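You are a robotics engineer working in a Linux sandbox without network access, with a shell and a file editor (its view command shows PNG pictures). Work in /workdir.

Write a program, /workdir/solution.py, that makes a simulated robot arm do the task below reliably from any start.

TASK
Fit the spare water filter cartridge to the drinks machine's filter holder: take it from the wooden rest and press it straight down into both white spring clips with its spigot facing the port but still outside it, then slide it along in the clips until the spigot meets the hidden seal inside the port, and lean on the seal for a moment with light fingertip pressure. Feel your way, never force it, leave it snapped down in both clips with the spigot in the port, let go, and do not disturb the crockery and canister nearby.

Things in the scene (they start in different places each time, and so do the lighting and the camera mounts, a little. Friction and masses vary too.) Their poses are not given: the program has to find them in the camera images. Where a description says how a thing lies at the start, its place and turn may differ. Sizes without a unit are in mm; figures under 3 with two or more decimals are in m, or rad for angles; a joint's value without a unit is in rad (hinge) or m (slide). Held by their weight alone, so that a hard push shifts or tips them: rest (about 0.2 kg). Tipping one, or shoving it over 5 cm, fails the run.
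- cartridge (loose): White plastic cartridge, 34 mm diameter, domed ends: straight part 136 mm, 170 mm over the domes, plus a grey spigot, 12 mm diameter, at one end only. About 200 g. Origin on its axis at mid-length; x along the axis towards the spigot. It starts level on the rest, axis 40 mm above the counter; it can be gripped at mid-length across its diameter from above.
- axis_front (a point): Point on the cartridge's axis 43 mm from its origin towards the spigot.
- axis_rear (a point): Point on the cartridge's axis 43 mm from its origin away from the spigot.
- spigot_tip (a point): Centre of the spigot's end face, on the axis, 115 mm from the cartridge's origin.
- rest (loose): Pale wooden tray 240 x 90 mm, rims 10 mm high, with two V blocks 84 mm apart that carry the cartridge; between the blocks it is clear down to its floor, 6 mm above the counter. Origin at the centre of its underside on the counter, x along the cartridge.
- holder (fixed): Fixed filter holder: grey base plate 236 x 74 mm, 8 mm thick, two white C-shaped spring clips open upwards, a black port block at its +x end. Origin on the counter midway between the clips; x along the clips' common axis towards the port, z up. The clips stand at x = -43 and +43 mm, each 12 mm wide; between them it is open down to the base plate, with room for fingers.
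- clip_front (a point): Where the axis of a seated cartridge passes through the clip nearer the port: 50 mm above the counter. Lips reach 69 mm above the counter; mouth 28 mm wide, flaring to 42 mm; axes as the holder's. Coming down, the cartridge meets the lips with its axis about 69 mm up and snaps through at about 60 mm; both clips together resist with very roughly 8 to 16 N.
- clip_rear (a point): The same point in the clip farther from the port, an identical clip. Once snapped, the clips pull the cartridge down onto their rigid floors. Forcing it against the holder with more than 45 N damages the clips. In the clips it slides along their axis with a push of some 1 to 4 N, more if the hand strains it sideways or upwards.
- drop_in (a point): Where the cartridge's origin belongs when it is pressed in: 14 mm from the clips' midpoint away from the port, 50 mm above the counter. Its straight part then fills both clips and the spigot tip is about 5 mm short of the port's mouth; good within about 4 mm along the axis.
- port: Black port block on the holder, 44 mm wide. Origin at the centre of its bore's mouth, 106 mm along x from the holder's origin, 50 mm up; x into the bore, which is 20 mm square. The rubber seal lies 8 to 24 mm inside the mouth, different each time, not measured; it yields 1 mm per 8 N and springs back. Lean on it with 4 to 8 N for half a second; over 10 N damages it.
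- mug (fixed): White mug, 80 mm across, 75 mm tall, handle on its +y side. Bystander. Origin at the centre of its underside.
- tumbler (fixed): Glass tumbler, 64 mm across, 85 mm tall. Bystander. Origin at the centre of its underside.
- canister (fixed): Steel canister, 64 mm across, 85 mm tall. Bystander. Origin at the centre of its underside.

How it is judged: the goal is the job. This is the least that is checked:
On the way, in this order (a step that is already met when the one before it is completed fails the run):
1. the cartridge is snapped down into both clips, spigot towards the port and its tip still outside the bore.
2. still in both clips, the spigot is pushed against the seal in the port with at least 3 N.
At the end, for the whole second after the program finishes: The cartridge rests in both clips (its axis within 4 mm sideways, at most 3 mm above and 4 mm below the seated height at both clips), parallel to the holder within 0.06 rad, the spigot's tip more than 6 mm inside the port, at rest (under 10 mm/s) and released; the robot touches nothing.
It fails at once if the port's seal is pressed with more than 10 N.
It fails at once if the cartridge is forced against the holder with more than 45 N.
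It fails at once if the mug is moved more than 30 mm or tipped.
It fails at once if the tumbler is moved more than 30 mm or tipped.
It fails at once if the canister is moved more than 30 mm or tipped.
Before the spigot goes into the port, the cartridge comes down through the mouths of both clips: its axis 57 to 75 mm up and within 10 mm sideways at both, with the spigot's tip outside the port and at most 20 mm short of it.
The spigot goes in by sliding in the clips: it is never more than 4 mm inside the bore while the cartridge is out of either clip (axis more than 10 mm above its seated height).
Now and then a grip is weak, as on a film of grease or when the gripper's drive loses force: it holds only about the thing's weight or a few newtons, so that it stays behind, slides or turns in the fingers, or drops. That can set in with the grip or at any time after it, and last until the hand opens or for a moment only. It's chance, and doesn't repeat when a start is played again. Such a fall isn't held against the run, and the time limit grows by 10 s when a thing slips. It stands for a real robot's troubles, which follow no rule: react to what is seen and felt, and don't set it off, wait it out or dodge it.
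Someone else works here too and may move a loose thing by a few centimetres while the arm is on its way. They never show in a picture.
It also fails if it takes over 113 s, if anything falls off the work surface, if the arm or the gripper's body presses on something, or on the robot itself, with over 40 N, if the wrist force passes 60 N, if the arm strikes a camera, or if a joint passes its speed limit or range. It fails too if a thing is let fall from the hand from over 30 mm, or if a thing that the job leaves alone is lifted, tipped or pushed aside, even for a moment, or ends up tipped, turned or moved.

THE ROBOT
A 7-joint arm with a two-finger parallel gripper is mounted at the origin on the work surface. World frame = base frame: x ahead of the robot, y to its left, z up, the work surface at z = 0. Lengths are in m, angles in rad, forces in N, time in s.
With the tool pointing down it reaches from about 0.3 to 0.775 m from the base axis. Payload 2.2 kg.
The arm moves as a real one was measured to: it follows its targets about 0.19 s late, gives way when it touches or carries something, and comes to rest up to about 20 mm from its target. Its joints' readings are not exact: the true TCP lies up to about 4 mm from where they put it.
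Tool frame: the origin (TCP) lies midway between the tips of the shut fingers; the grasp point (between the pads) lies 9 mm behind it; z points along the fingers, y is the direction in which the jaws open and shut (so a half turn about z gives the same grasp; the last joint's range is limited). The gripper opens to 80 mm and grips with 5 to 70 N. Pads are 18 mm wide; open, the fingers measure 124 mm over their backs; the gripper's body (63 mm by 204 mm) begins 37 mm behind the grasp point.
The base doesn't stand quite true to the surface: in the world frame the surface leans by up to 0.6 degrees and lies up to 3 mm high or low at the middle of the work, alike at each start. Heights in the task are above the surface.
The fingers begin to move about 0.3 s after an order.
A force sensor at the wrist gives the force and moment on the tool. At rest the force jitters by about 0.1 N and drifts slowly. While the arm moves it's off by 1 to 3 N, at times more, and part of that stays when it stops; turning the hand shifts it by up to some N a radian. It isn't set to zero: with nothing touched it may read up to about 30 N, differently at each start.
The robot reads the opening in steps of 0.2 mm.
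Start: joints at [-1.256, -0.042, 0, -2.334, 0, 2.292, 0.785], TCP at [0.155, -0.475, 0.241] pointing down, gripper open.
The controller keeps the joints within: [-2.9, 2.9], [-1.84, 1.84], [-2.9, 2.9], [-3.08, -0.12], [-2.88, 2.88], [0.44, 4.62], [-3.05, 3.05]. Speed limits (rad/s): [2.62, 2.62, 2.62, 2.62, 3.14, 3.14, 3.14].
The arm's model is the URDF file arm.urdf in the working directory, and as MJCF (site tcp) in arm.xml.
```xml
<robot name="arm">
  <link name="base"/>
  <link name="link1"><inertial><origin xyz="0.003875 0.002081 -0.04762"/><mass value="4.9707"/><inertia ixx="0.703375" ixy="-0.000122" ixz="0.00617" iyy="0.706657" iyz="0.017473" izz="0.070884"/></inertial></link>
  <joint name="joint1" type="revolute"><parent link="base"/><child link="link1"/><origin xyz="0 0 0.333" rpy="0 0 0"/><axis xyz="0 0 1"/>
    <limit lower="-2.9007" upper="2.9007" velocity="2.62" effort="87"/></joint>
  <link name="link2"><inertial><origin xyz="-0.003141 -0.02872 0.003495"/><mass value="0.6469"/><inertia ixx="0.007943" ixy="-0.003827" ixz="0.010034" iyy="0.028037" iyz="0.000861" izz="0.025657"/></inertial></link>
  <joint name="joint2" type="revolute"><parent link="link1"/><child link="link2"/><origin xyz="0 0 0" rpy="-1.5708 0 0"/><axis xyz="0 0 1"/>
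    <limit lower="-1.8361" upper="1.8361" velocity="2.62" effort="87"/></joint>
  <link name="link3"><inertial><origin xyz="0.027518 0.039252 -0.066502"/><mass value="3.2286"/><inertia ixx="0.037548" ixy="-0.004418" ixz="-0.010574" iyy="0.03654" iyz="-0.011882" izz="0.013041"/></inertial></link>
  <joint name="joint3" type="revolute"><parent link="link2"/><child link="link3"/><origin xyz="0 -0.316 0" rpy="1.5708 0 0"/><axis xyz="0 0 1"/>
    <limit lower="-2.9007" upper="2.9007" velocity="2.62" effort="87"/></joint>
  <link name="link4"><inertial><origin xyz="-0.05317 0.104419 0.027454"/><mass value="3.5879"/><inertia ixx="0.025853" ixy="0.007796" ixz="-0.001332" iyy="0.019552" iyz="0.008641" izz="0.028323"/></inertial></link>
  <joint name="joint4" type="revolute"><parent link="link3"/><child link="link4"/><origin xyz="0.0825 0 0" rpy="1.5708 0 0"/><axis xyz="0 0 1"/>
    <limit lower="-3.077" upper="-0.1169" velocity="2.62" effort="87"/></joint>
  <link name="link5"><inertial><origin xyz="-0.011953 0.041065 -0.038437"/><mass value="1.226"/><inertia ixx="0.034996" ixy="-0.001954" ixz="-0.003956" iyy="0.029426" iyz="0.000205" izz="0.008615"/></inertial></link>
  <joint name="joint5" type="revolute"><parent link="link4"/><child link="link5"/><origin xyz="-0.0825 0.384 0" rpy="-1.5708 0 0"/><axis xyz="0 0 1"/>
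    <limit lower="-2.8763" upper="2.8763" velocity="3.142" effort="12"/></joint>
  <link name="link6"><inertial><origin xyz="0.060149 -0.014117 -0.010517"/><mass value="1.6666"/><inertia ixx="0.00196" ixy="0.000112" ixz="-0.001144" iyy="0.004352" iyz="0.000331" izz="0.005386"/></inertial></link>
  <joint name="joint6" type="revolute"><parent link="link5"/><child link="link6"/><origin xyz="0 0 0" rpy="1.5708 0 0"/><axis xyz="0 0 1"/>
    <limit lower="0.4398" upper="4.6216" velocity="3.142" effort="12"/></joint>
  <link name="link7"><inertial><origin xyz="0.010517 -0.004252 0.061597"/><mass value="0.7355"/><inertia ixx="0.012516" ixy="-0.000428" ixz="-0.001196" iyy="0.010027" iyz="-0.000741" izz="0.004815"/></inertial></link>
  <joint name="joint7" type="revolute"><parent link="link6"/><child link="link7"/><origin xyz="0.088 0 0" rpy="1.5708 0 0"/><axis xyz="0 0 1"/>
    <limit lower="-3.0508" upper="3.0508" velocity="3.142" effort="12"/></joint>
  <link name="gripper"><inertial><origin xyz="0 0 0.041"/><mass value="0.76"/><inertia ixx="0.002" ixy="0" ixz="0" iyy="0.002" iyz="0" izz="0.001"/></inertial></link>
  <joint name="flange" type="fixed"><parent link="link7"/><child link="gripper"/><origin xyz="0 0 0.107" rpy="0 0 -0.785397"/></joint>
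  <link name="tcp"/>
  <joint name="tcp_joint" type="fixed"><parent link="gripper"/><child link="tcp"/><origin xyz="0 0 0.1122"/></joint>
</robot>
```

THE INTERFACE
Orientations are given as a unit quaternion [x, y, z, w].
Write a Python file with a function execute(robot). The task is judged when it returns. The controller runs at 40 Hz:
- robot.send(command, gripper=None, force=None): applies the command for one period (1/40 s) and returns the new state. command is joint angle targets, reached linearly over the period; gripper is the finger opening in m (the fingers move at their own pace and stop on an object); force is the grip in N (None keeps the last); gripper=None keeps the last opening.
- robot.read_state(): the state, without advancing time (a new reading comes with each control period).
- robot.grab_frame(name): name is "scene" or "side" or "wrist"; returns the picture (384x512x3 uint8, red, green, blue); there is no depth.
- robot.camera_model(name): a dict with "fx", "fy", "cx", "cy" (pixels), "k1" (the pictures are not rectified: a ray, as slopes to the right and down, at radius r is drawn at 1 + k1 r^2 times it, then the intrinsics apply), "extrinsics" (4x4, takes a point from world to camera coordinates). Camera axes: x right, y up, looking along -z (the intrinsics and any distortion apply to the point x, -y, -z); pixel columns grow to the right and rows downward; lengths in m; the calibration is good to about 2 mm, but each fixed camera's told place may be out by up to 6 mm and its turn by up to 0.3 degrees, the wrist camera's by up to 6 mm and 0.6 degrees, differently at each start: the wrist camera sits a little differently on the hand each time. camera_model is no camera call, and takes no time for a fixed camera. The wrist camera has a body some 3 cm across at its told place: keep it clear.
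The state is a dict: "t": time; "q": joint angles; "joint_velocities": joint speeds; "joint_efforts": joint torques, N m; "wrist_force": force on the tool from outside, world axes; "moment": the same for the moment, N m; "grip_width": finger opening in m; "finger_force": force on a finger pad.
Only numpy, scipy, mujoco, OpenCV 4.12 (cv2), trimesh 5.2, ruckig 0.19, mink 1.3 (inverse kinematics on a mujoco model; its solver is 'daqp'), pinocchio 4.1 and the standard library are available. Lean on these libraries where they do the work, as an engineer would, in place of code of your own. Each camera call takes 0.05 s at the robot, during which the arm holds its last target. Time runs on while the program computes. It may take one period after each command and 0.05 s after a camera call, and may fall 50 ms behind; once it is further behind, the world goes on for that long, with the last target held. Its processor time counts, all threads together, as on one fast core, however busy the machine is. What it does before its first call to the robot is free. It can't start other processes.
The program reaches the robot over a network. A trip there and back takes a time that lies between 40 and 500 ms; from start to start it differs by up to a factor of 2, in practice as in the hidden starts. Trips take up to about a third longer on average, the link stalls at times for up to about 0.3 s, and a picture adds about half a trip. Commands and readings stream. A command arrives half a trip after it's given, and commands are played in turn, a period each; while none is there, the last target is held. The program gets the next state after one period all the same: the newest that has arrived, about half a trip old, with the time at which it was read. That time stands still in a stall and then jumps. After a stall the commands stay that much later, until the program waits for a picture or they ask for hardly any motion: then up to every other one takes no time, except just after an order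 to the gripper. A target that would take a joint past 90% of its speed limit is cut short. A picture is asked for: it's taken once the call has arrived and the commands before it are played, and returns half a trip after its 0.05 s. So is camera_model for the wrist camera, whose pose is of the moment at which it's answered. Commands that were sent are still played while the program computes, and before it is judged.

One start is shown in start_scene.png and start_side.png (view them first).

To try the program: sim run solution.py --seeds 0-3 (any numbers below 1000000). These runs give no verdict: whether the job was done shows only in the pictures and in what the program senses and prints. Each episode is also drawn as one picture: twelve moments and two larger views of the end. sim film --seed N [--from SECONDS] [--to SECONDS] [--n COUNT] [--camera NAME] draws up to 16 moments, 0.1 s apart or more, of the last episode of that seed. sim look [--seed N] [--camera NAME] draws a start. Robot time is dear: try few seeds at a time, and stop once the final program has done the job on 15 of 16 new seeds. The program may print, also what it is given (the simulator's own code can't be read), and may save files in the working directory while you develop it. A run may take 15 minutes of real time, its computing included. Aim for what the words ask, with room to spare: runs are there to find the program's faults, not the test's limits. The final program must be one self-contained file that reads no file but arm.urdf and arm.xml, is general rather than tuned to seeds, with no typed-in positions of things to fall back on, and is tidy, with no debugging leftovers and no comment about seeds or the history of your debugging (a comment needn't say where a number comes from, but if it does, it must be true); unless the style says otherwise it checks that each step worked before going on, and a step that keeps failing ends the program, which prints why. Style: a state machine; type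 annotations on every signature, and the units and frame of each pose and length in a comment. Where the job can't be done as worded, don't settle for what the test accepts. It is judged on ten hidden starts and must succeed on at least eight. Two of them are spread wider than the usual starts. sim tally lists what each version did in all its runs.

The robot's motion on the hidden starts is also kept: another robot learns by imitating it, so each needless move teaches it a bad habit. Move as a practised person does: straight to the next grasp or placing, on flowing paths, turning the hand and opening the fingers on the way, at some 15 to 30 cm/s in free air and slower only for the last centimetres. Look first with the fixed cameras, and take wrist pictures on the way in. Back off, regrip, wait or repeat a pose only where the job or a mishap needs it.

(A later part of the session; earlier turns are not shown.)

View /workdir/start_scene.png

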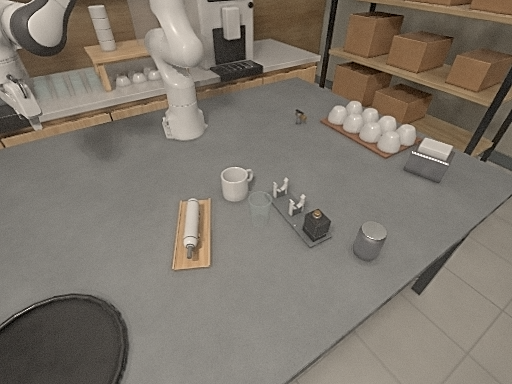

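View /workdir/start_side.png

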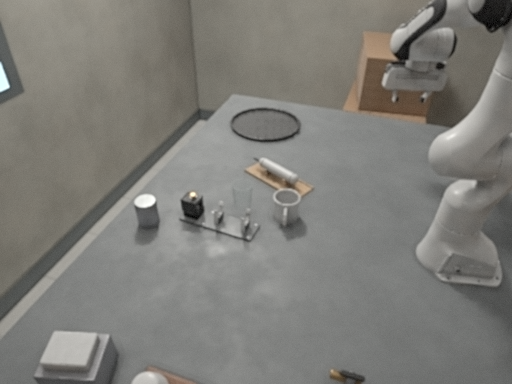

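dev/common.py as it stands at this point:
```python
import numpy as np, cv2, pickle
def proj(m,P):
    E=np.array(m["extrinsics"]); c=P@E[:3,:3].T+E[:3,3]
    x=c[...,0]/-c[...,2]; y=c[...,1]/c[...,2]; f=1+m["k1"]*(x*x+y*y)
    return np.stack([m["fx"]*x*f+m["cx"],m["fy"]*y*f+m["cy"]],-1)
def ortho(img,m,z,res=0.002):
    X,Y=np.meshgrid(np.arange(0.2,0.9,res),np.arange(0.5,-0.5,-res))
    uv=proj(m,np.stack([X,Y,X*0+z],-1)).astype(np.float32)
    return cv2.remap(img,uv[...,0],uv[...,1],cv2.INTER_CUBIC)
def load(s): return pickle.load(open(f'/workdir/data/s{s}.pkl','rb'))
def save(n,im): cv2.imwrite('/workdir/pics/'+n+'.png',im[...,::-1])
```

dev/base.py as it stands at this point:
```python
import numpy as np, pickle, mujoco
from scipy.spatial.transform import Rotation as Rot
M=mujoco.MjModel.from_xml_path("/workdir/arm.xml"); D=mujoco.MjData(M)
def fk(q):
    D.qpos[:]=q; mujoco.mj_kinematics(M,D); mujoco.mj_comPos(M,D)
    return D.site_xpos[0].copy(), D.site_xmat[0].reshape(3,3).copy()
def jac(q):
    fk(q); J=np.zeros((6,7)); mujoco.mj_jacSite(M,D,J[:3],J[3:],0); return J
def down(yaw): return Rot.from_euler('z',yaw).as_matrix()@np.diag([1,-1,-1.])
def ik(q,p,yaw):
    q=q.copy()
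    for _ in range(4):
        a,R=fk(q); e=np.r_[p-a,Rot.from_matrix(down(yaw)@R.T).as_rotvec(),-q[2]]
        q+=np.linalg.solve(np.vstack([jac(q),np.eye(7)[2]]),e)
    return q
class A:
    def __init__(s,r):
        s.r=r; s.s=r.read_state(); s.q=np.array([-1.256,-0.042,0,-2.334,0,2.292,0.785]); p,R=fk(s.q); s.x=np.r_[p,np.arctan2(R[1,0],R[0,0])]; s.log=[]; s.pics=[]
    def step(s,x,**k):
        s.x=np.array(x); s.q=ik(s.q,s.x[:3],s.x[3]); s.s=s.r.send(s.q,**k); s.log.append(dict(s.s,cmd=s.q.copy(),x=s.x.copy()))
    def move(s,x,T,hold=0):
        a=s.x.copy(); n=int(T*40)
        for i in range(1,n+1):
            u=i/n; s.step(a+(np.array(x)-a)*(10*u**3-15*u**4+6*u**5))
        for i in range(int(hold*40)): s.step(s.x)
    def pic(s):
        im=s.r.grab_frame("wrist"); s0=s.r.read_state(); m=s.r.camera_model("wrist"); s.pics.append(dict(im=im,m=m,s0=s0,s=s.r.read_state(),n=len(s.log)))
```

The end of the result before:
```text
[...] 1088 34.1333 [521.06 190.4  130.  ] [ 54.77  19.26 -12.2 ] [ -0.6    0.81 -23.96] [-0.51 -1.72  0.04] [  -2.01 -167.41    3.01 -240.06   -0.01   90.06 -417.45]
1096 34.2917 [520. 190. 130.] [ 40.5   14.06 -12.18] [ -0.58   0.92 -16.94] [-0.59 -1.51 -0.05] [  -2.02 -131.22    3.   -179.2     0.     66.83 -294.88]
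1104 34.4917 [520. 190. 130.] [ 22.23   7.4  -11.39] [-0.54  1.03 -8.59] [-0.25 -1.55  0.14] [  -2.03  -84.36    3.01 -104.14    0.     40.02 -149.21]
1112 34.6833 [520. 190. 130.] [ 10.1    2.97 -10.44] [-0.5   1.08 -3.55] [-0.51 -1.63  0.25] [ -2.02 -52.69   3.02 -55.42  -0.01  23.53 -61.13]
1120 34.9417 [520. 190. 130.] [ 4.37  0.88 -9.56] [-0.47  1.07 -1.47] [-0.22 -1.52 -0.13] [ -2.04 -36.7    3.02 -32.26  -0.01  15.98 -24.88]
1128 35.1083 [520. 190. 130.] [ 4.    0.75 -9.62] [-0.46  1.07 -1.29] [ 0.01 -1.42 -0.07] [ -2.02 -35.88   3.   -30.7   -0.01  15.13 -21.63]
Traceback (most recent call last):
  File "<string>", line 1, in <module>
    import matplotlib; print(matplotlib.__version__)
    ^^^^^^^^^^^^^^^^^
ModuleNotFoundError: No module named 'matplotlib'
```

```bash
cd /workdir/dev; cat > ident.py <<'E'
from common import *; from base import *
np.set_printoptions(precision=3,suppress=True,linewidth=200)
log,pics=pickle.load(open('../data/p2.pkl','rb'))
def grav(q):
    D.qpos[:]=q; D.qvel[:]=0; mujoco.mj_forward(M,D); return D.qfrc_bias.copy()
t=np.array([l['t'] for l in log]); q=np.array([l['q'] for l in log]); cmd=np.array([l['cmd'] for l in log]); v=np.array([l['joint_velocities'] for l in log])
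tau=np.array([l['joint_efforts']-grav(l['q']) for l in log]); Js=np.array([jac(x) for x in q])
still=[i for i in range(25,len(log)) if np.abs(cmd[i-25:i+1]-cmd[i]).max()<2e-4]
def rows(i):
    e=cmd[i]-q[i];J=Js[i]
    return np.c_[np.diag(e),J[:3].T@J[:3]@e,J[3:].T@J[3:]@e,-np.diag(v[i]),-J[:3].T@J[:3]@v[i],-J[3:].T@J[3:]@v[i],np.eye(7)]
A_=np.vstack([rows(i) for i in still]); b=np.concatenate([tau[i] for i in still])
x=np.linalg.lstsq(A_,b,rcond=None)[0]; print(len(still),x[:9],x[9:18],x[18:],(A_@x-b).reshape(-1,7).std(0))
for i in list(range(0,len(log),16)): print(i,tau[i],v[i],(cmd[i]-q[i]))
E
python ident.py
```

```text
158 [ 62.466  45.662  29.202  26.507 829.209  26.473  14.31  299.849   9.978] [-23.413  10.133 -28.974   3.292   1.954  -0.591   4.372  52.818  -1.73 ] [-0.256 -0.156 -0.182  0.182 -0.018  0.001 -0.009] [0.077 0.115 0.059 0.138 0.073 0.1   0.02 ]
0 [ 0.047 -0.761  0.054  0.65  -0.015  0.146 -0.015] [ 0.    -0.    -0.    -0.001 -0.001  0.001  0.   ] [ 0.    -0.007 -0.     0.    -0.    -0.001 -0.   ]
16 [ 0.032 -0.763  0.027  0.642 -0.007  0.135  0.001] [ 0.    -0.    -0.001 -0.     0.     0.001  0.001] [ 0.02  -0.021 -0.    -0.017 -0.     0.002 -0.017]
32 [ 1.617 -1.237  1.292  0.027 -0.165  0.06  -0.438] [ 0.049 -0.     0.001 -0.006  0.     0.001 -0.   ] [ 0.121 -0.082 -0.    -0.088 -0.     0.013 -0.088]
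48 [ 1.582 -3.601  1.509  0.12  -0.17   0.44  -0.583] [ 0.244 -0.059  0.001 -0.107 -0.001  0.001 -0.153] [ 0.285 -0.15  -0.    -0.152 -0.     0.02  -0.176]
64 [ 1.059 -2.632  1.258  0.123 -0.065  0.594 -0.512] [ 0.551 -0.195  0.008 -0.206 -0.     0.011 -0.267] [ 0.376 -0.078 -0.001 -0.071 -0.     0.021 -0.195]
80 [ 0.444 -2.214  0.752  0.236 -0.055  0.596 -0.459] [ 0.696 -0.019  0.008 -0.016 -0.001  0.012 -0.292] [ 0.348  0.052 -0.004  0.07  -0.     0.007 -0.205]
96 [-0.067  0.012  0.208  2.327 -0.059  0.632 -0.491] [ 0.601  0.054  0.003  0.093 -0.001  0.004 -0.313] [ 0.25   0.137 -0.005  0.167  0.    -0.017 -0.199]
112 [-0.124 -0.688 -0.071  1.842 -0.143  0.127 -0.515] [ 0.31   0.239  0.001  0.253 -0.001 -0.001 -0.251] [ 0.089  0.088 -0.005  0.113 -0.    -0.025 -0.106]
128 [ 0.391 -0.827  0.091  1.928 -0.187 -0.239 -0.529] [ 0.127  0.114  0.001  0.134  0.001 -0.001 -0.124] [ 0.029  0.031 -0.005  0.053 -0.    -0.025 -0.047]
144 [ 0.41  -0.826 -0.022  2.032 -0.242 -0.326 -0.547] [ 0.001  0.009  0.001  0.01  -0.     0.001 -0.015] [ 0.005  0.006 -0.005  0.025 -0.    -0.025 -0.023]
160 [ 0.414 -0.752 -0.011  2.033 -0.24  -0.35  -0.523] [ 0.    -0.001  0.    -0.001 -0.001 -0.     0.001] [ 0.005  0.005 -0.005  0.024 -0.    -0.025 -0.021]
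176 [ 0.452 -0.76  -0.024  2.071 -0.24  -0.364 -0.554] [ 0.    -0.     0.    -0.001 -0.     0.    -0.   ] [ 0.005  0.048 -0.005  0.    -0.     0.042 -0.021]
192 [ 0.39   0.495 -0.063  0.663 -0.246  0.562 -0.56 ] [-0.     0.083 -0.     0.    -0.     0.001  0.001] [ 0.005  0.163 -0.005 -0.035 -0.     0.199 -0.021]
208 [ 0.407 -0.875 -0.051  0.338 -0.281  0.666 -0.55 ] [-0.     0.356  0.    -0.087 -0.     0.422  0.001] [ 0.005  0.103 -0.005 -0.018  0.     0.131 -0.021]
224 [ 0.392 -2.086 -0.067  0.897 -0.295  0.677 -0.557] [-0.     0.105  0.     0.     0.     0.104 -0.001] [ 0.005 -0.002 -0.005 -0.006 -0.     0.022 -0.021]
240 [ 0.384 -1.281 -0.043  0.668 -0.292  0.641 -0.528] [-0.001 -0.    -0.     0.    -0.002  0.001 -0.001] [ 0.005 -0.01  -0.005 -0.006 -0.     0.012 -0.021]
256 [ 0.378 -1.263 -0.049  0.623 -0.308  0.599 -0.532] [-0.    -0.     0.001 -0.    -0.001  0.     0.   ] [ 0.012 -0.013 -0.005 -0.007  0.     0.01  -0.006]
272 [ 0.486 -1.313  0.007  0.682 -0.278  0.634 -0.502] [-0.    -0.    -0.001 -0.     0.001 -0.     0.   ] [ 0.111 -0.045 -0.005 -0.003 -0.    -0.027  0.21 ]
288 [ 2.162 -3.716  1.343  1.85   0.145  0.285  0.61 ] [ 0.219 -0.016  0.001 -0.     0.    -0.001  0.448] [ 0.278 -0.068 -0.005  0.065 -0.    -0.118  0.607]
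304 [ 0.921 -3.22   0.86   1.953  0.176 -0.846  0.557] [ 0.515 -0.096  0.003  0.136 -0.002 -0.213  1.104] [ 0.287 -0.003 -0.005  0.189 -0.    -0.199  0.671]
320 [-0.057 -2.473  0.123  1.784  0.184 -0.806  0.476] [ 0.49  -0.002  0.002  0.286 -0.    -0.279  1.11 ] [ 0.193  0.043 -0.005  0.201 -0.    -0.169  0.483]
336 [-0.73  -0.268 -0.822  1.398  0.193 -0.805  0.502] [ 0.168  0.087  0.     0.218  0.    -0.134  0.441] [ 0.03   0.031 -0.005  0.073 -0.    -0.059  0.095]
352 [ 0.111 -1.166 -0.367  2.031  0.205 -0.753  0.511] [ 0.001  0.025  0.     0.025  0.    -0.008  0.024] [ 0.007  0.007 -0.005  0.031 -0.    -0.037  0.026]
368 [ 0.086 -1.028 -0.401  2.074  0.256 -0.741  0.531] [-0.001  0.     0.    -0.     0.001  0.     0.   ] [ 0.007  0.005 -0.005  0.029 -0.    -0.036  0.023]
384 [ 0.088 -0.991 -0.397  2.085  0.214 -0.754  0.537] [-0. -0. -0.  0.  0. -0. -0.] [-0.003  0.056 -0.005  0.047 -0.    -0.004  0.014]
400 [-0.585 -0.472 -0.722  1.975  0.214 -0.104  0.462] [ 0.     0.08  -0.012  0.035  0.002 -0.     0.   ] [-0.025  0.174 -0.004  0.102 -0.     0.065 -0.009]
416 [-1.627 -0.113 -0.759  1.84   0.089  0.709  0.06 ] [-0.029  0.307 -0.019  0.121  0.     0.171 -0.001] [-0.03   0.154  0.004  0.098 -0.     0.066 -0.016]
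432 [-1.043 -2.729 -0.235  2.517 -0.089  0.761 -0.358] [-0.022  0.174  0.     0.114  0.001  0.05   0.   ] [-0.012  0.021  0.006  0.034 -0.     0.004 -0.016]
448 [-1.222 -1.35  -0.363  1.868 -0.085  0.542 -0.339] [ 0.     0.     0.001  0.005 -0.    -0.    -0.001] [-0.01   0.003  0.006  0.016 -0.     0.001 -0.016]
464 [-1.197 -1.385 -0.352  1.974 -0.105  0.572 -0.348] [-0.    -0.001 -0.    -0.001  0.    -0.001 -0.001] [-0.01   0.003  0.006  0.016 -0.     0.001 -0.016]
480 [-1.221 -1.346 -0.398  1.947 -0.096  0.578 -0.319] [ 0.    -0.     0.    -0.    -0.001  0.001  0.   ] [-0.01   0.005  0.006  0.019  0.    -0.001 -0.016]
496 [-1.246 -1.312 -0.387  2.011 -0.087  0.522 -0.337] [-0.     0.    -0.001  0.003 -0.     0.001 -0.001] [-0.011  0.011  0.006  0.029 -0.    -0.004 -0.017]
512 [-1.424 -0.932 -0.506  1.973 -0.074  0.423 -0.346] [ 0.     0.006 -0.001  0.013  0.    -0.001 -0.   ] [-0.013  0.021  0.006  0.043 -0.    -0.011 -0.019]
528 [-1.413 -1.011 -0.494  1.999 -0.099  0.227 -0.364] [-0.004  0.023 -0.     0.033 -0.    -0.     0.   ] [-0.014  0.027  0.006  0.054 -0.    -0.02  -0.021]
544 [-1.432 -1.037 -0.498  2.006 -0.123 -0.094 -0.446] [-0.005  0.031  0.001  0.047  0.001 -0.001 -0.   ] [-0.014  0.029  0.006  0.059  0.    -0.029 -0.023]
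560 [-1.402 -1.04  -0.496  1.941 -0.122 -0.392 -0.469] [-0.005  0.035  0.001  0.052  0.001 -0.001  0.001] [-0.014  0.028  0.006  0.061  0.    -0.038 -0.025]
576 [-1.428 -1.026 -0.474  1.986 -0.168 -0.652 -0.54 ] [-0.005  0.033 -0.     0.048 -0.001 -0.001 -0.001] [-0.014  0.026  0.006  0.061 -0.    -0.044 -0.027]
592 [-1.407 -1.093 -0.481  2.009 -0.187 -0.719 -0.542] [-0.004  0.026 -0.001  0.043 -0.    -0.019 -0.003] [-0.013  0.018  0.006  0.05  -0.    -0.044 -0.026]
608 [-1.386 -1.1   -0.492  2.023 -0.155 -0.729 -0.542] [-0.002  0.016 -0.     0.027  0.    -0.011 -0.002] [-0.012  0.012  0.006  0.038 -0.    -0.039 -0.025]
624 [-1.408 -1.086 -0.461  2.003 -0.156 -0.731 -0.531] [ 0.     0.006 -0.     0.009 -0.    -0.003 -0.   ] [-0.011  0.007  0.006  0.031 -0.    -0.037 -0.025]
640 [-1.41  -1.073 -0.47   2.039 -0.168 -0.725 -0.54 ] [-0.     0.001  0.001  0.001 -0.    -0.001  0.001] [-0.011  0.006  0.006  0.03   0.    -0.036 -0.025]
656 [-1.389 -1.055 -0.484  2.016 -0.16  -0.744 -0.534] [-0.001  0.001  0.    -0.    -0.001 -0.001 -0.001] [-0.013  0.006  0.006  0.028  0.    -0.036 -0.027]
672 [-1.485 -1.105 -0.505  1.958 -0.16  -0.725 -0.556] [-0.005  0.     0.001  0.     0.001 -0.001 -0.005] [-0.018  0.003  0.006  0.024 -0.    -0.034 -0.032]
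688 [-1.504 -1.125 -0.563  1.771 -0.169 -0.723 -0.539] [-0.015 -0.001  0.    -0.001 -0.001 -0.    -0.014] [-0.024 -0.001  0.006  0.017 -0.    -0.031 -0.038]
704 [-1.44  -1.157 -0.54   1.565 -0.137 -0.714 -0.545] [-0.022  0.001 -0.     0.001  0.001 -0.001 -0.023] [-0.031 -0.006  0.006  0.009  0.    -0.028 -0.044]
720 [-1.436 -1.225 -0.531  1.118 -0.169 -0.73  -0.53 ] [-0.013  0.001  0.001  0.    -0.001 -0.    -0.015] [-0.028 -0.009  0.006  0.003 -0.    -0.025 -0.042]
736 [-1.338 -1.345 -0.454  0.747 -0.184 -0.71  -0.544] [-0.028 -0.     0.    -0.001  0.     0.001 -0.027] [-0.023 -0.012  0.006 -0.    -0.    -0.024 -0.037]
752 [-1.358 -1.386 -0.442  0.473 -0.145 -0.728 -0.534] [-0.015  0.    -0.    -0.     0.001 -0.    -0.016] [-0.016 -0.012  0.006 -0.001 -0.    -0.024 -0.029]
768 [-1.374 -1.399 -0.477  0.369 -0.168 -0.712 -0.536] [-0.008  0.    -0.001 -0.     0.    -0.001 -0.009] [-0.012 -0.012  0.006 -0.001  0.    -0.024 -0.026]
784 [-1.347 -1.419 -0.447  0.359 -0.175 -0.706 -0.547] [-0.     0.     0.001 -0.001  0.001 -0.    -0.   ] [-0.011 -0.012  0.006 -0.001 -0.    -0.023 -0.025]
800 [-1.345 -1.389 -0.449  0.385 -0.176 -0.741 -0.553] [-0.001  0.     0.001 -0.     0.001 -0.     0.001] [-0.011 -0.01   0.006 -0.001  0.    -0.021 -0.025]
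816 [-1.365 -1.15  -0.452  0.204 -0.137 -0.694 -0.515] [ 0.001 -0.001  0.001 -0.     0.    -0.     0.001] [-0.011 -0.005  0.006 -0.002 -0.    -0.015 -0.025]
832 [-1.36  -0.989 -0.446  0.135 -0.17  -0.562 -0.552] [-0.     0.01  -0.001 -0.001 -0.     0.001 -0.   ] [-0.011  0.002  0.006 -0.003  0.    -0.007 -0.025]
848 [-1.368 -1.055 -0.46   0.286 -0.16  -0.351 -0.524] [ 0.     0.016 -0.     0.001 -0.     0.     0.   ] [-0.011  0.006  0.006 -0.003 -0.     0.002 -0.025]
864 [-1.349 -1.242 -0.435  0.473 -0.182  0.02  -0.547] [-0.001  0.013 -0.001  0.001 -0.001  0.001 -0.   ] [-0.011  0.005  0.006 -0.004 -0.     0.009 -0.025]
880 [-1.389 -1.11  -0.453  0.498 -0.153  0.341 -0.513] [-0.001  0.017  0.     0.     0.001  0.     0.   ] [-0.011  0.002  0.006 -0.004 -0.     0.013 -0.025]
896 [-1.356 -1.116 -0.485  0.593 -0.154  0.517 -0.539] [ 0.001  0.011  0.001  0.     0.     0.    -0.   ] [-0.011 -0.001  0.006 -0.004 -0.     0.013 -0.025]
912 [-1.384 -1.076 -0.438  0.639 -0.158  0.648 -0.532] [-0.     0.003  0.    -0.     0.    -0.    -0.   ] [-0.011 -0.005  0.006 -0.004 -0.     0.013 -0.025]
928 [-1.363 -1.092 -0.45   0.64  -0.162  0.642 -0.527] [ 0.001  0.001 -0.    -0.001 -0.001 -0.    -0.   ] [-0.006 -0.006  0.006 -0.005  0.     0.014 -0.071]
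944 [-0.698 -1.158  0.075  0.644 -0.186  0.603 -0.591] [-0.001  0.001  0.     0.001 -0.     0.    -0.163] [ 0.025 -0.016  0.006 -0.015 -0.     0.013 -0.371]
960 [ 0.93  -1.847  1.21   0.464 -0.102  0.613 -0.51 ] [ 0.082 -0.001  0.005  0.001  0.001  0.    -0.856] [ 0.066 -0.028  0.005 -0.024 -0.     0.011 -0.678]
976 [ 0.589 -2.738  0.891  0.447 -0.069  0.591 -0.486] [ 0.108 -0.     0.003 -0.001  0.001  0.001 -1.181] [ 0.072 -0.034  0.004 -0.026 -0.     0.006 -0.762]
992 [-1.024 -3.675 -0.374  0.691 -0.028  0.528 -0.27 ] [ 0.091 -0.001 -0.    -0.001  0.     0.    -0.64 ] [ 0.034 -0.036  0.003 -0.026 -0.     0.005 -0.398]
1008 [ 0.181 -3.647  0.461  0.613 -0.135  0.413 -0.433] [ 0.061 -0.009 -0.001 -0.     0.001 -0.    -0.583] [ 0.01  -0.034  0.003 -0.026 -0.     0.005 -0.132]
1024 [ 0.26  -3.684  0.443  0.616 -0.229  0.415 -0.53 ] [-0.    -0.001 -0.001  0.001  0.001  0.    -0.024] [-0.001 -0.032  0.003 -0.026 -0.     0.005 -0.023]
1040 [ 0.258 -3.702  0.495  0.607 -0.272  0.401 -0.526] [ 0.    -0.    -0.001 -0.     0.    -0.001 -0.001] [-0.001 -0.033  0.003 -0.028 -0.     0.005 -0.024]
1056 [ 0.264 -3.7    0.511  0.583 -0.262  0.436 -0.543] [ 0.001 -0.001 -0.    -0.     0.     0.001 -0.005] [-0.001 -0.083  0.003 -0.111  0.     0.039 -0.185]
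1072 [ 0.137 -3.827  0.417  0.366 -0.179  0.685 -0.465] [-0.    -0.071 -0.    -0.116 -0.     0.032 -0.186] [-0.002 -0.171  0.003 -0.255 -0.     0.099 -0.454]
1088 [ 0.01  -4.013  0.295  0.113 -0.176  0.695 -0.512] [ 0.    -0.231  0.    -0.397  0.001  0.157 -0.825] [-0.002 -0.167  0.003 -0.24  -0.     0.09  -0.417]
1104 [-0.056 -3.348  0.202  0.431 -0.193  0.761 -0.442] [ 0.    -0.208  0.    -0.326  0.     0.114 -0.61 ] [-0.002 -0.084  0.003 -0.104  0.     0.04  -0.149]
1120 [ 0.03  -3.252  0.308  0.201 -0.276  0.77  -0.53 ] [ 0.001 -0.017 -0.001 -0.024 -0.     0.009 -0.038] [-0.002 -0.037  0.003 -0.032 -0.     0.016 -0.025]
```

```bash
cd /workdir/dev; sed -i '$d' ident.py; cat >> ident.py <<'E'
Kq=np.array([40,30,50,25,35,25,10.])
st=[0,160,248,368,456,639,780,919,1039,1139]
for kx in (300,400,750):
  print(kx)
  for i in st:
    J=Js[i]; K=np.diag(Kq)+J.T@np.diag([kx]*3+[15]*3)@J
    print(i,tau[max(i-3,0):i+4].mean(0)-K@(cmd[i]-q[i]))
J=Js[800]; K=np.diag(Kq)+J.T@np.diag([400]*3+[15]*3)@J
C=J@np.linalg.inv(K)@J.T; print(C*1e3); print(np.linalg.inv(C)); print(J)
E
python ident.py
```

```text
158 [ 62.466  45.662  29.202  26.507 829.209  26.473  14.31  299.849   9.978] [-23.413  10.133 -28.974   3.292   1.954  -0.591   4.372  52.818  -1.73 ] [-0.256 -0.156 -0.182  0.182 -0.018  0.001 -0.009] [0.077 0.115 0.059 0.138 0.073 0.1   0.02 ]
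300
0 [ 0.025  0.079  0.026  0.035 -0.001 -0.047  0.014]
160 [-0.169 -0.011 -0.144  0.31  -0.014 -0.057  0.004]
248 [-0.18  -0.038 -0.139 -0.082 -0.018 -0.105 -0.002]
368 [-0.168 -0.219 -0.114  0.371 -0.007 -0.008 -0.012]
456 [-0.56  -0.049 -0.393 -0.046  0.083 -0.204 -0.002]
639 [-0.619 -0.263 -0.396  0.359  0.089 -0.018 -0.014]
780 [-0.617 -0.461 -0.39   0.37   0.092  0.126  0.008]
919 [-0.7   -0.041 -0.463 -0.126  0.106 -0.14   0.038]
1039 [-0.344 -0.717 -0.251  0.302 -0.05   0.082  0.044]
Traceback (most recent call last):
  File "/workdir/dev/ident.py", line 19, in <module>
    J=Js[i]; K=np.diag(Kq)+J.T@np.diag([kx]*3+[15]*3)@J
      ~~^^^
IndexError: index 1139 is out of bounds for axis 0 with size 1136
```

```bash
cd /workdir/dev; sed -i 's/1139/1132/' ident.py; python ident.py | tail -42
```

```text
1039 [-0.344 -0.717 -0.251  0.302 -0.05   0.082  0.044]
1132 [-0.294 -0.592 -0.257  0.048 -0.037  0.082 -0.002]
400
0 [ 0.025  0.255  0.026 -0.136 -0.001 -0.089  0.014]
160 [-0.185  0.312 -0.16  -0.095 -0.017 -0.195  0.004]
248 [-0.187  0.196 -0.146 -0.301 -0.019 -0.173 -0.002]
368 [-0.252  0.171 -0.2   -0.022 -0.022 -0.132 -0.012]
456 [-0.417  0.353 -0.243 -0.517  0.103 -0.385 -0.002]
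639 [-0.409  0.139 -0.18  -0.014  0.118 -0.145 -0.014]
780 [-0.418 -0.195 -0.187  0.298  0.12   0.151  0.008]
919 [-0.514  0.186 -0.271 -0.341  0.132 -0.214  0.038]
1039 [-0.435 -0.115 -0.344  0.033 -0.062  0.073  0.044]
1132 [-0.332 -0.128 -0.296 -0.133 -0.041  0.085 -0.002]
750
0 [ 0.025  0.87   0.026 -0.735 -0.001 -0.239  0.014]
160 [-0.241  1.445 -0.216 -1.515 -0.028 -0.679  0.004]
248 [-0.211  1.013 -0.173 -1.067 -0.021 -0.407 -0.002]
368 [-0.547  1.537 -0.502 -1.396 -0.075 -0.569 -0.012]
456 [ 0.083  1.763  0.281 -2.166  0.173 -1.018 -0.002]
639 [ 0.325  1.544  0.574 -1.321  0.22  -0.59  -0.014]
780 [0.277 0.734 0.526 0.046 0.216 0.24  0.008]
919 [ 0.136  0.978  0.401 -1.095  0.223 -0.476  0.038]
1039 [-0.755  1.993 -0.669 -0.909 -0.106  0.044  0.044]
1132 [-0.462  1.495 -0.434 -0.768 -0.056  0.097 -0.002]
[[ 1.436 -0.156  0.36   0.417 -2.92  -0.231]
 [-0.156  2.118  0.079  1.084 -0.426  1.094]
 [ 0.36   0.079  1.932  0.387 -1.714  0.001]
 [ 0.417  1.084  0.387 12.096 -0.988 -4.729]
 [-2.92  -0.426 -1.714 -0.988 16.259 -0.961]
 [-0.231  1.094  0.001 -4.729 -0.961 42.929]]
[[1145.236  142.155  -31.324  -33.22   204.303    3.468]
 [ 142.155  528.087   -6.337  -56.34    34.219  -18.128]
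 [ -31.324   -6.337  574.108  -12.375   53.952   -0.183]
 [ -33.22   -56.34   -12.375   93.572   -2.383   11.51 ]
 [ 204.303   34.219   53.952   -2.383  104.772    2.31 ]
 [   3.468  -18.128   -0.183   11.51     2.31    25.094]]
[[-0.139 -0.193 -0.142  0.422 -0.019  0.213  0.   ]
 [ 0.633 -0.044  0.646  0.094  0.087  0.047  0.   ]
 [ 0.    -0.648 -0.002  0.42  -0.     0.091 -0.   ]
 [ 0.    -0.22   0.481  0.215  0.689  0.215  0.013]
 [ 0.     0.975  0.109 -0.977  0.15  -0.977 -0.   ]
 [ 1.    -0.     0.87   0.003 -0.709  0.003 -1.   ]]
```

```bash
cd /workdir/dev; cat > tri.py <<'E'
from common import *; from base import *
from scipy.optimize import least_squares
np.set_printoptions(precision=1,suppress=True,linewidth=200)
log,pics=pickle.load(open('../data/p2.pkl','rb'))
off={1:(0,0),2:(1024,0),3:(0,768),4:(1024,768),5:(0,0),6:(1024,0),7:(0,768)}
O={'sFL':{3:(432,957),4:(1426,1063),5:(359,426),6:(1609,466),7:(741,1270)},
'sFR':{3:(558,959),4:(1591,1059),5:(527,419),6:(1611,600),7:(637,1374)},
'sRL':{3:(437,1240),4:(1452,1395),5:(398,735),6:(1216,483),7:(416,1029)},
'sRR':{3:(549,1242),4:(1588,1392),5:(533,731),7:(322,1165)},
'knob':{3:(491,810),4:(1493,912),5:(397,355)},
'pL':{3:(430,881),4:(1410,1002),5:(322,424)},'pR':{3:(556,879),4:(1589,998),5:(506,417)},
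'seamL':{4:(1396,797),5:(298,230)},'seamR':{4:(1590,791),5:(502,220)},
'FRa':{3:(552,1043),4:(1592,1212),5:(520,608),6:(1530,716)},'FRb':{3:(552,1074),4:(1591,1249),5:(520,646),6:(1489,717)},
'FLa':{4:(1425,1215),5:(351,613),3:(431,1042)},'FLb':{4:(1428,1251),5:(355,650),3:(432,1073)},
'RRa':{4:(1586,1450),6:(1247,721),7:(357,1281)},'RRb':{4:(1585,1479),6:(1208,722),7:(318,1256)},
'RRia':{4:(1563,1428),6:(1257,683),7:(378,1249)},'FRia':{4:(1562,1199),5:(488,590),6:(1530,678)},
'plRL':{6:(1193,462),7:(408,994)},'plFL':{6:(1830,431),7:(891,1358)},'plRR':{7:(290,1155),4:(1604,1404),5:(551,741)},
'pedRL':{4:(1479,1341),5:(422,686),3:(460,1191)},'pedRR':{4:(1559,1340),5:(503,683),3:(527,1192)},
'ringF':{1:(494,156),2:(1506,135)},'ringR':{1:(498,441),2:(1518,582)},
}
K=list(O)
def cam(i,c):
    m=dict(pics[i]['m']); E=np.eye(4); E[:3,:3]=Rot.from_rotvec(c[3:]).as_matrix(); E[:3,3]=c[:3]; m['extrinsics']=E@m['extrinsics']; return m
def px(i,uv): return (np.array(uv)-off[i]-.5)/2
def res(x):
    r=[x[:3]/.004*.5,x[3:6]/.006*.5]
    for k,P in zip(K,x[6:].reshape(-1,3)):
        for i,uv in O[k].items(): r.append(proj(cam(i,x[:6]),P)-px(i,uv))
    return np.concatenate(r)
s=least_squares(res,np.r_[np.zeros(6),np.concatenate([[.5,-.12,.04] if 'ring' in k else [.58,.17,.04] for k in K])],loss='soft_l1')
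print(s.x[:6]*1e3,s.fun.std()); P=dict(zip(K,s.x[6:].reshape(-1,3)))
ex=P['sFL']+P['sFR']-P['sRL']-P['sRR']; print(ex/np.linalg.norm(ex)*1e3); ex[2]=0; ex/=np.linalg.norm(ex); R=np.c_[ex,np.cross([0,0,1],ex),[0,0,1]]
o=(P['sFL']+P['sFR']+P['sRL']+P['sRR'])/4; o+=ex*(ex@((P['FRa']+P['FRb']+P['RRa']+P['RRb'])/4-o)); o[2]=0
print(o*1e3,np.arctan2(ex[1],ex[0]))
for k in K: print(k,R.T@(P[k]-o)*1e3)
print(P['ringF']*1e3,P['ringR']*1e3,np.linalg.norm(P['ringF']-P['ringR']))
def back(i,uv,z):
    r=least_squares(lambda p:proj(cam(i,s.x[:6]),np.r_[p,z])-px(i,uv),[.55,.1 if i>2 else -.1]); return np.r_[r.x,z]
zp=P['pL'][2]; zb=P['plRL'][2]
for n,i,uv,z in [('farL',5,(294,200),zp),('farR',5,(500,191),zp),('botFL',6,(1677,481),zb),('botBL',6,(1815,476),zb),('knobedge',4,(1531,912),P['knob'][2]),('screwedge',4,(1603,1059),P['sFR'][2])]: print(n,R.T@(back(i,uv,z)-o)*1e3)
c=(P['ringF']+P['ringR'])/2; ex=P['ringF']-P['ringR']; ex/=np.linalg.norm(ex); ey=np.cross([0,0,1],ex)
for n,i,uv,z in [('tip',1,(494,32),c[2]-.011),('collar',2,(1506,58),c[2]-.007),('tFL',1,(398,59),c[2]-.047),('tFR',1,(590,57),c[2]-.047),('tRL',1,(423,512),c[2]-.047),('tRR',1,(581,508),c[2]-.047)]:
    d=back(i,uv,z)-c; print(n,d@ex*1e3,d@ey*1e3)
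E
python tri.py; cd ..; for s in $(seq 0 23); do f=$(sim look --seed $s --camera wrist | awk '{print $2}'); mv $f data/wl$s.png; done; cd dev; python - <<'E'
from common import *
ims=[cv2.imread(f'../data/wl{s}.png')[...,::-1] for s in range(24)]
save('wl',np.vstack([np.hstack([im[230:] for im in ims[i:i+4]]) for i in range(0,24,4)]))
save('wz',np.vstack([cv2.resize(np.hstack([ims[i][250:370,20:150],ims[i][250:370,300:430]]),None,fx=6,fy=6,interpolation=cv2.INTER_CUBIC) for i in (0,3)]))
E
```

View /workdir/pics/wl.png

View /workdir/pics/wz.png

```text
[ 0.2 -3.8  4.6 -1.2  1.5  2.1] 0.4487116276040048
[ 942.1 -335.4   -2.7]
[543.4 177.    0. ] -0.341981653724553
sFL [79.5 29.  11.3]
sFR [ 79.7 -29.   11. ]
sRL [-64.   29.1  11.5]
sRR [-64.  -29.1  11.5]
knob [126.   -0.2  85.4]
pL [106.1  21.4  72.4]
pR [106.5 -21.9  72.9]
seamL [150.9  20.8  73.9]
seamR [151.4 -22.1  72.8]
FRa [ 48.8 -23.6  69.2]
FRb [ 36.7 -23.4  69.6]
FLa [48.2 22.6 68.5]
FLb [37.  22.5 69.9]
RRa [-36.8 -22.3  70. ]
RRb [-48.8 -21.9  70.6]
RRia [-36.3 -15.9  61. ]
FRia [ 49.6 -15.3  62.6]
plRL [-73.2  35.7   7.6]
plFL [160.8  35.7   5.9]
plRR [-75.8 -36.4   6.2]
pedRL [-35.   16.4  13.3]
pedRR [-35.4 -16.7  12.7]
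ringF [ 125.7 -250.6   79.7]
ringR [  24.4 -331.3   53.1]
[ 577.8 -101.3   79.7] [ 455.3 -143.3   53.1] 0.1321880310366616
farL [157.   21.2  72.4]
farR [157.2 -22.   72.4]
botFL [105.   19.4   7.6]
botBL [156.2  18.5   7.6]
knobedge [125.5  -8.1  85.4]
screwedge [ 79.5 -33.   11. ]
tip 107.72086051237025 0.13056468425775514
collar 79.73346288501477 0.6617412533766367
tFL 97.47724086268603 43.66838379758969
tFR 97.90896734562344 -42.00833577842842
tRL -129.94059138540072 42.67503547519829
tRR -128.03937824334298 -44.64852612400747
```

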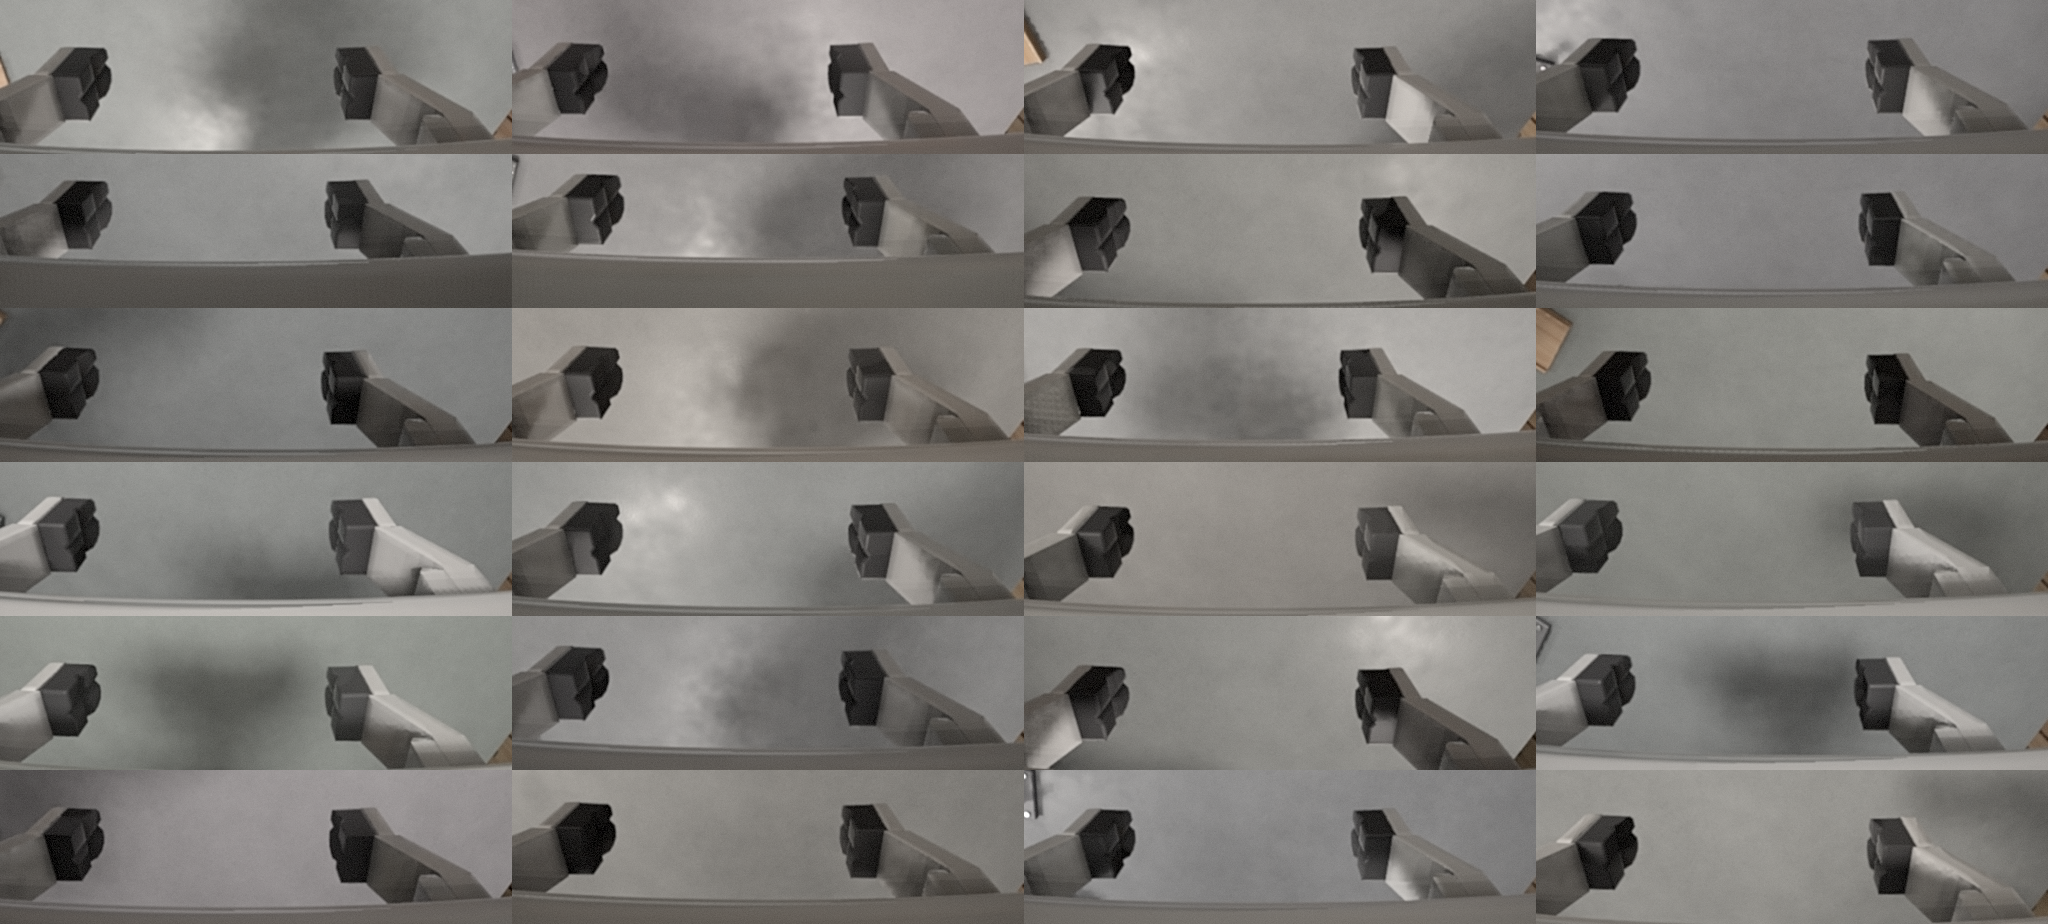

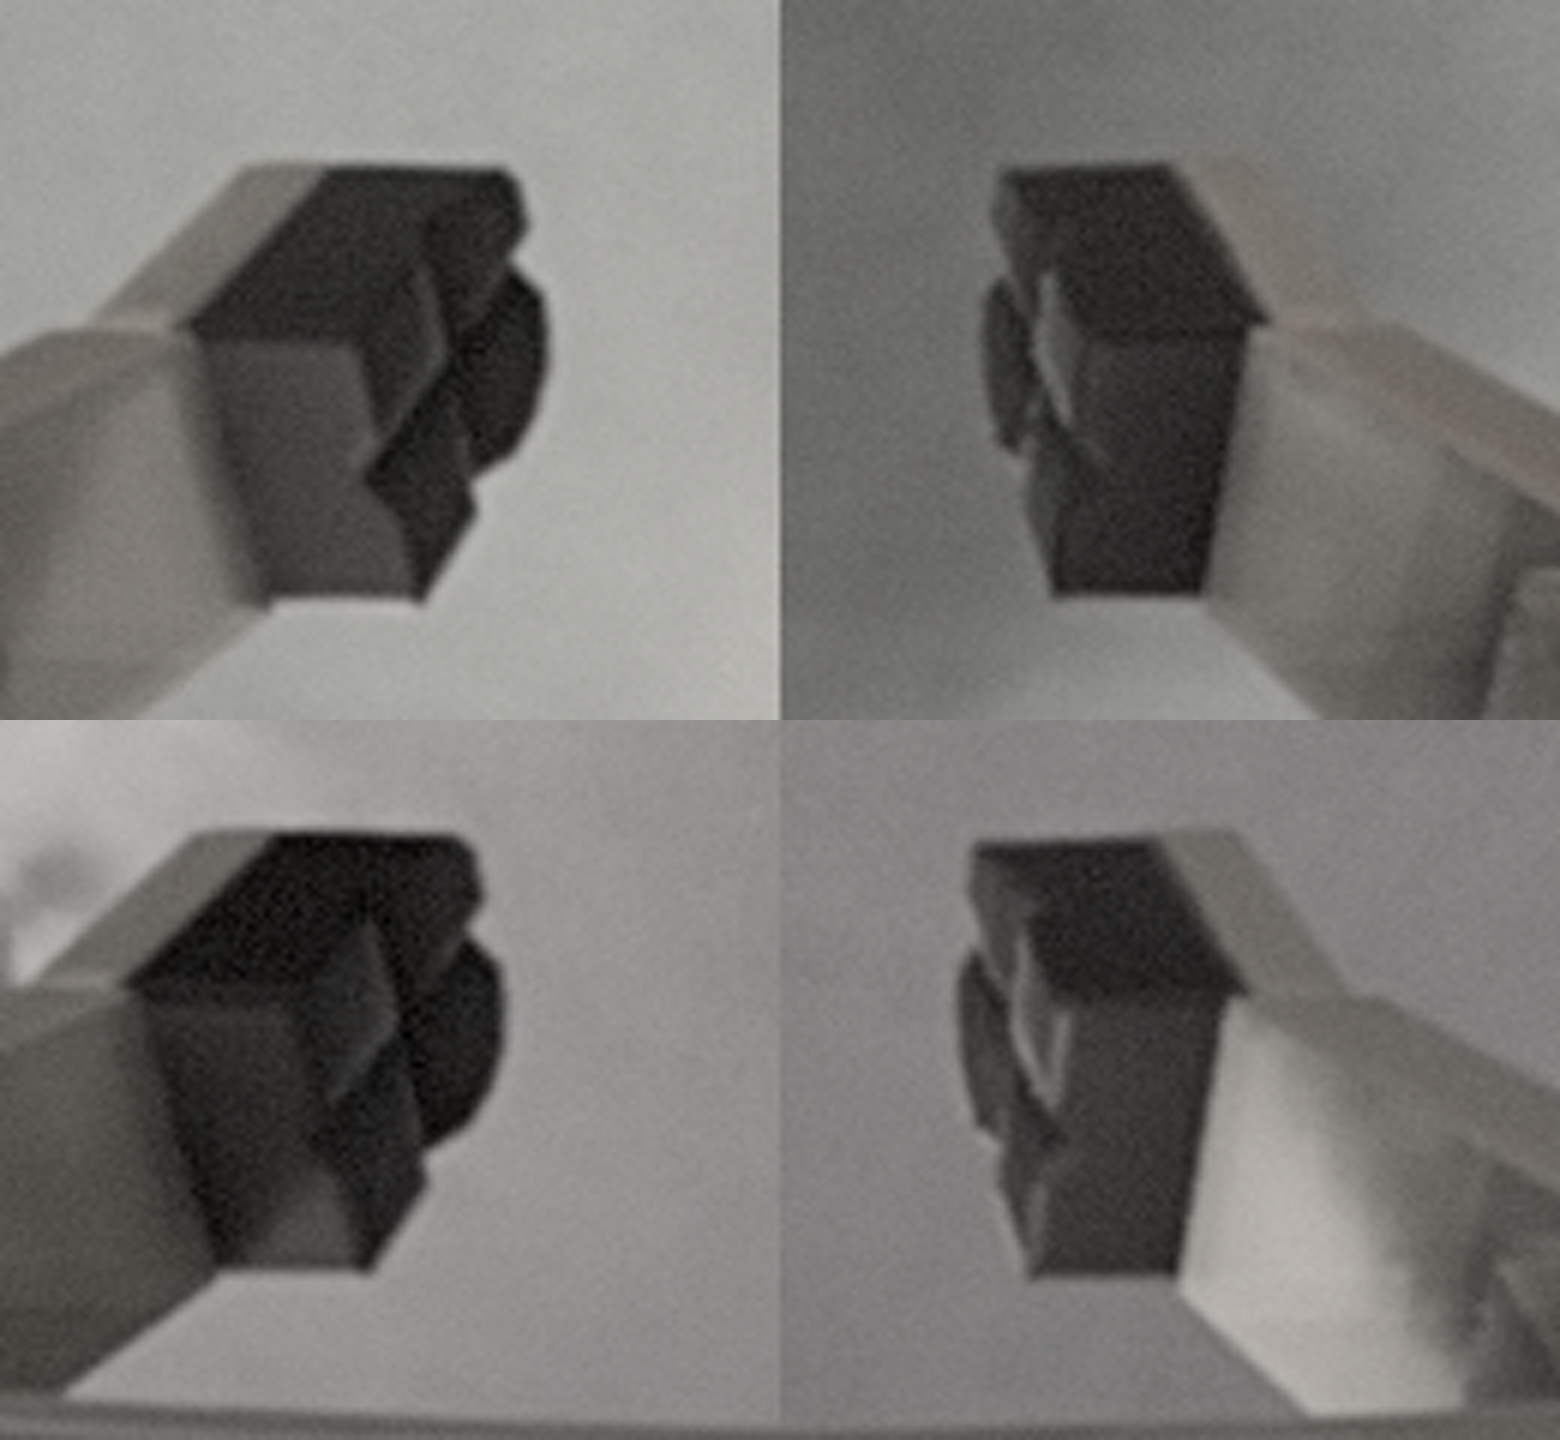

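```bash
cd /workdir/dev; cat >> tri.py <<'E'
print('fingers')
m=cam(0,s.x[:6]); a,Rt=fk(pics[0]['s']['q']); Rh=Rt@np.diag([1,-1,-1]); g=a+Rh@[0,0,.009]
for n,L,Rr,fix in [('tipin',(512,172),(1000,173),(2,-.009)),('tipout',(330,167),(1172,164),(2,-.009)),('ftopout',(180,326),(1272,324),(2,.009)),('topoutf',(195,345),(1247,340),(2,.009)),('backout',(268,597),(1203,596),(2,.009)),('backin',(425,600),(1053,600),(2,.009)),('backinlow',(477,512),(1025,505),(0,-.009)),('disc',(549,345),(982,345),(1,.0403))]:
    uL=(np.array(L)+.5)/6-.5+[20,250]; uR=(np.array(Rr)-[780,0]+.5)/6-.5+[300,250]
    r=least_squares(lambda p:np.r_[proj(m,g+Rh@p)-uL,proj(m,g+Rh@(p*[1,-1,1]))-uR,(p[fix[0]]-fix[1])*1e5],[0,.04,0]); print(n,r.x*1e3,r.fun)
E
python tri.py | tail -9; python - <<'E'
import mink,ruckig,inspect
print(inspect.signature(mink.solve_ik)); print([x for x in dir(mink) if 'Task' in x or 'Limit' in x]); print(dir(ruckig))
E
```

```text
fingers
tipin [ 7.4 39.4 -9. ] [-1.9  0.  -1.8  0.2 -0. ]
tipout [ 7.7 49.6 -9. ] [-0.5 -0.4 -0.5  0.5 -0. ]
ftopout [11.1 47.1  9. ] [-3.2 -0.6 -3.   1.  -0. ]
topoutf [10.1 46.3  9. ] [-2.2 -1.  -2.1  1.2 -0. ]
backout [-5.6 46.3  9. ] [-2.2 -0.9 -2.   1.2 -0. ]
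backin [-5.5 38.3  9. ] [-3.4 -0.5 -3.2  1.  -0. ]
backinlow [-9.  40.4 -0.9] [-1.4 -1.3 -1.4  0.9 -0. ]
disc [ -6.6  40.3 -11.5] [-0.8 -0.3 -1.4  0.3  0. ]
(configuration: mink.configuration.Configuration, tasks: Sequence[mink.tasks.task.BaseTask], dt: float, solver: str, damping: float = 1e-12, safety_break: bool = False, limits: Optional[Sequence[mink.limits.limit.Limit]] = None, constraints: Optional[Sequence[mink.tasks.task.Task]] = None, **kwargs) -> numpy.ndarray
['AxisAlignTask', 'CollisionAvoidanceLimit', 'ComTask', 'ConfigurationLimit', 'DampingTask', 'DofFreezingTask', 'EqualityConstraintTask', 'FrameTask', 'FreeJointVelocityLimit', 'KineticEnergyRegularizationTask', 'Limit', 'LimitDefinitionError', 'LookAtTask', 'NotWithinConfigurationLimits', 'PostureTask', 'RelativeFrameTask', 'Task', 'TaskDefinitionError', 'VelocityLimit']
['Bound', 'BrakeProfile', 'Continuous', 'ControlInterface', 'Discrete', 'DurationDiscretization', 'Error', 'ErrorExecutionTimeCalculation', 'ErrorInvalidInput', 'ErrorPositionalLimits', 'ErrorSynchronizationCalculation', 'Finished', 'InputParameter', 'No', 'OutputParameter', 'Phase', 'Position', 'Profile', 'Result', 'Ruckig', 'RuckigError', 'Synchronization', 'Time', 'TimeIfNecessary', 'Trajectory', 'Velocity', 'Working', '__doc__', '__file__', '__loader__', '__name__', '__package__', '__spec__', '__version__']
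```

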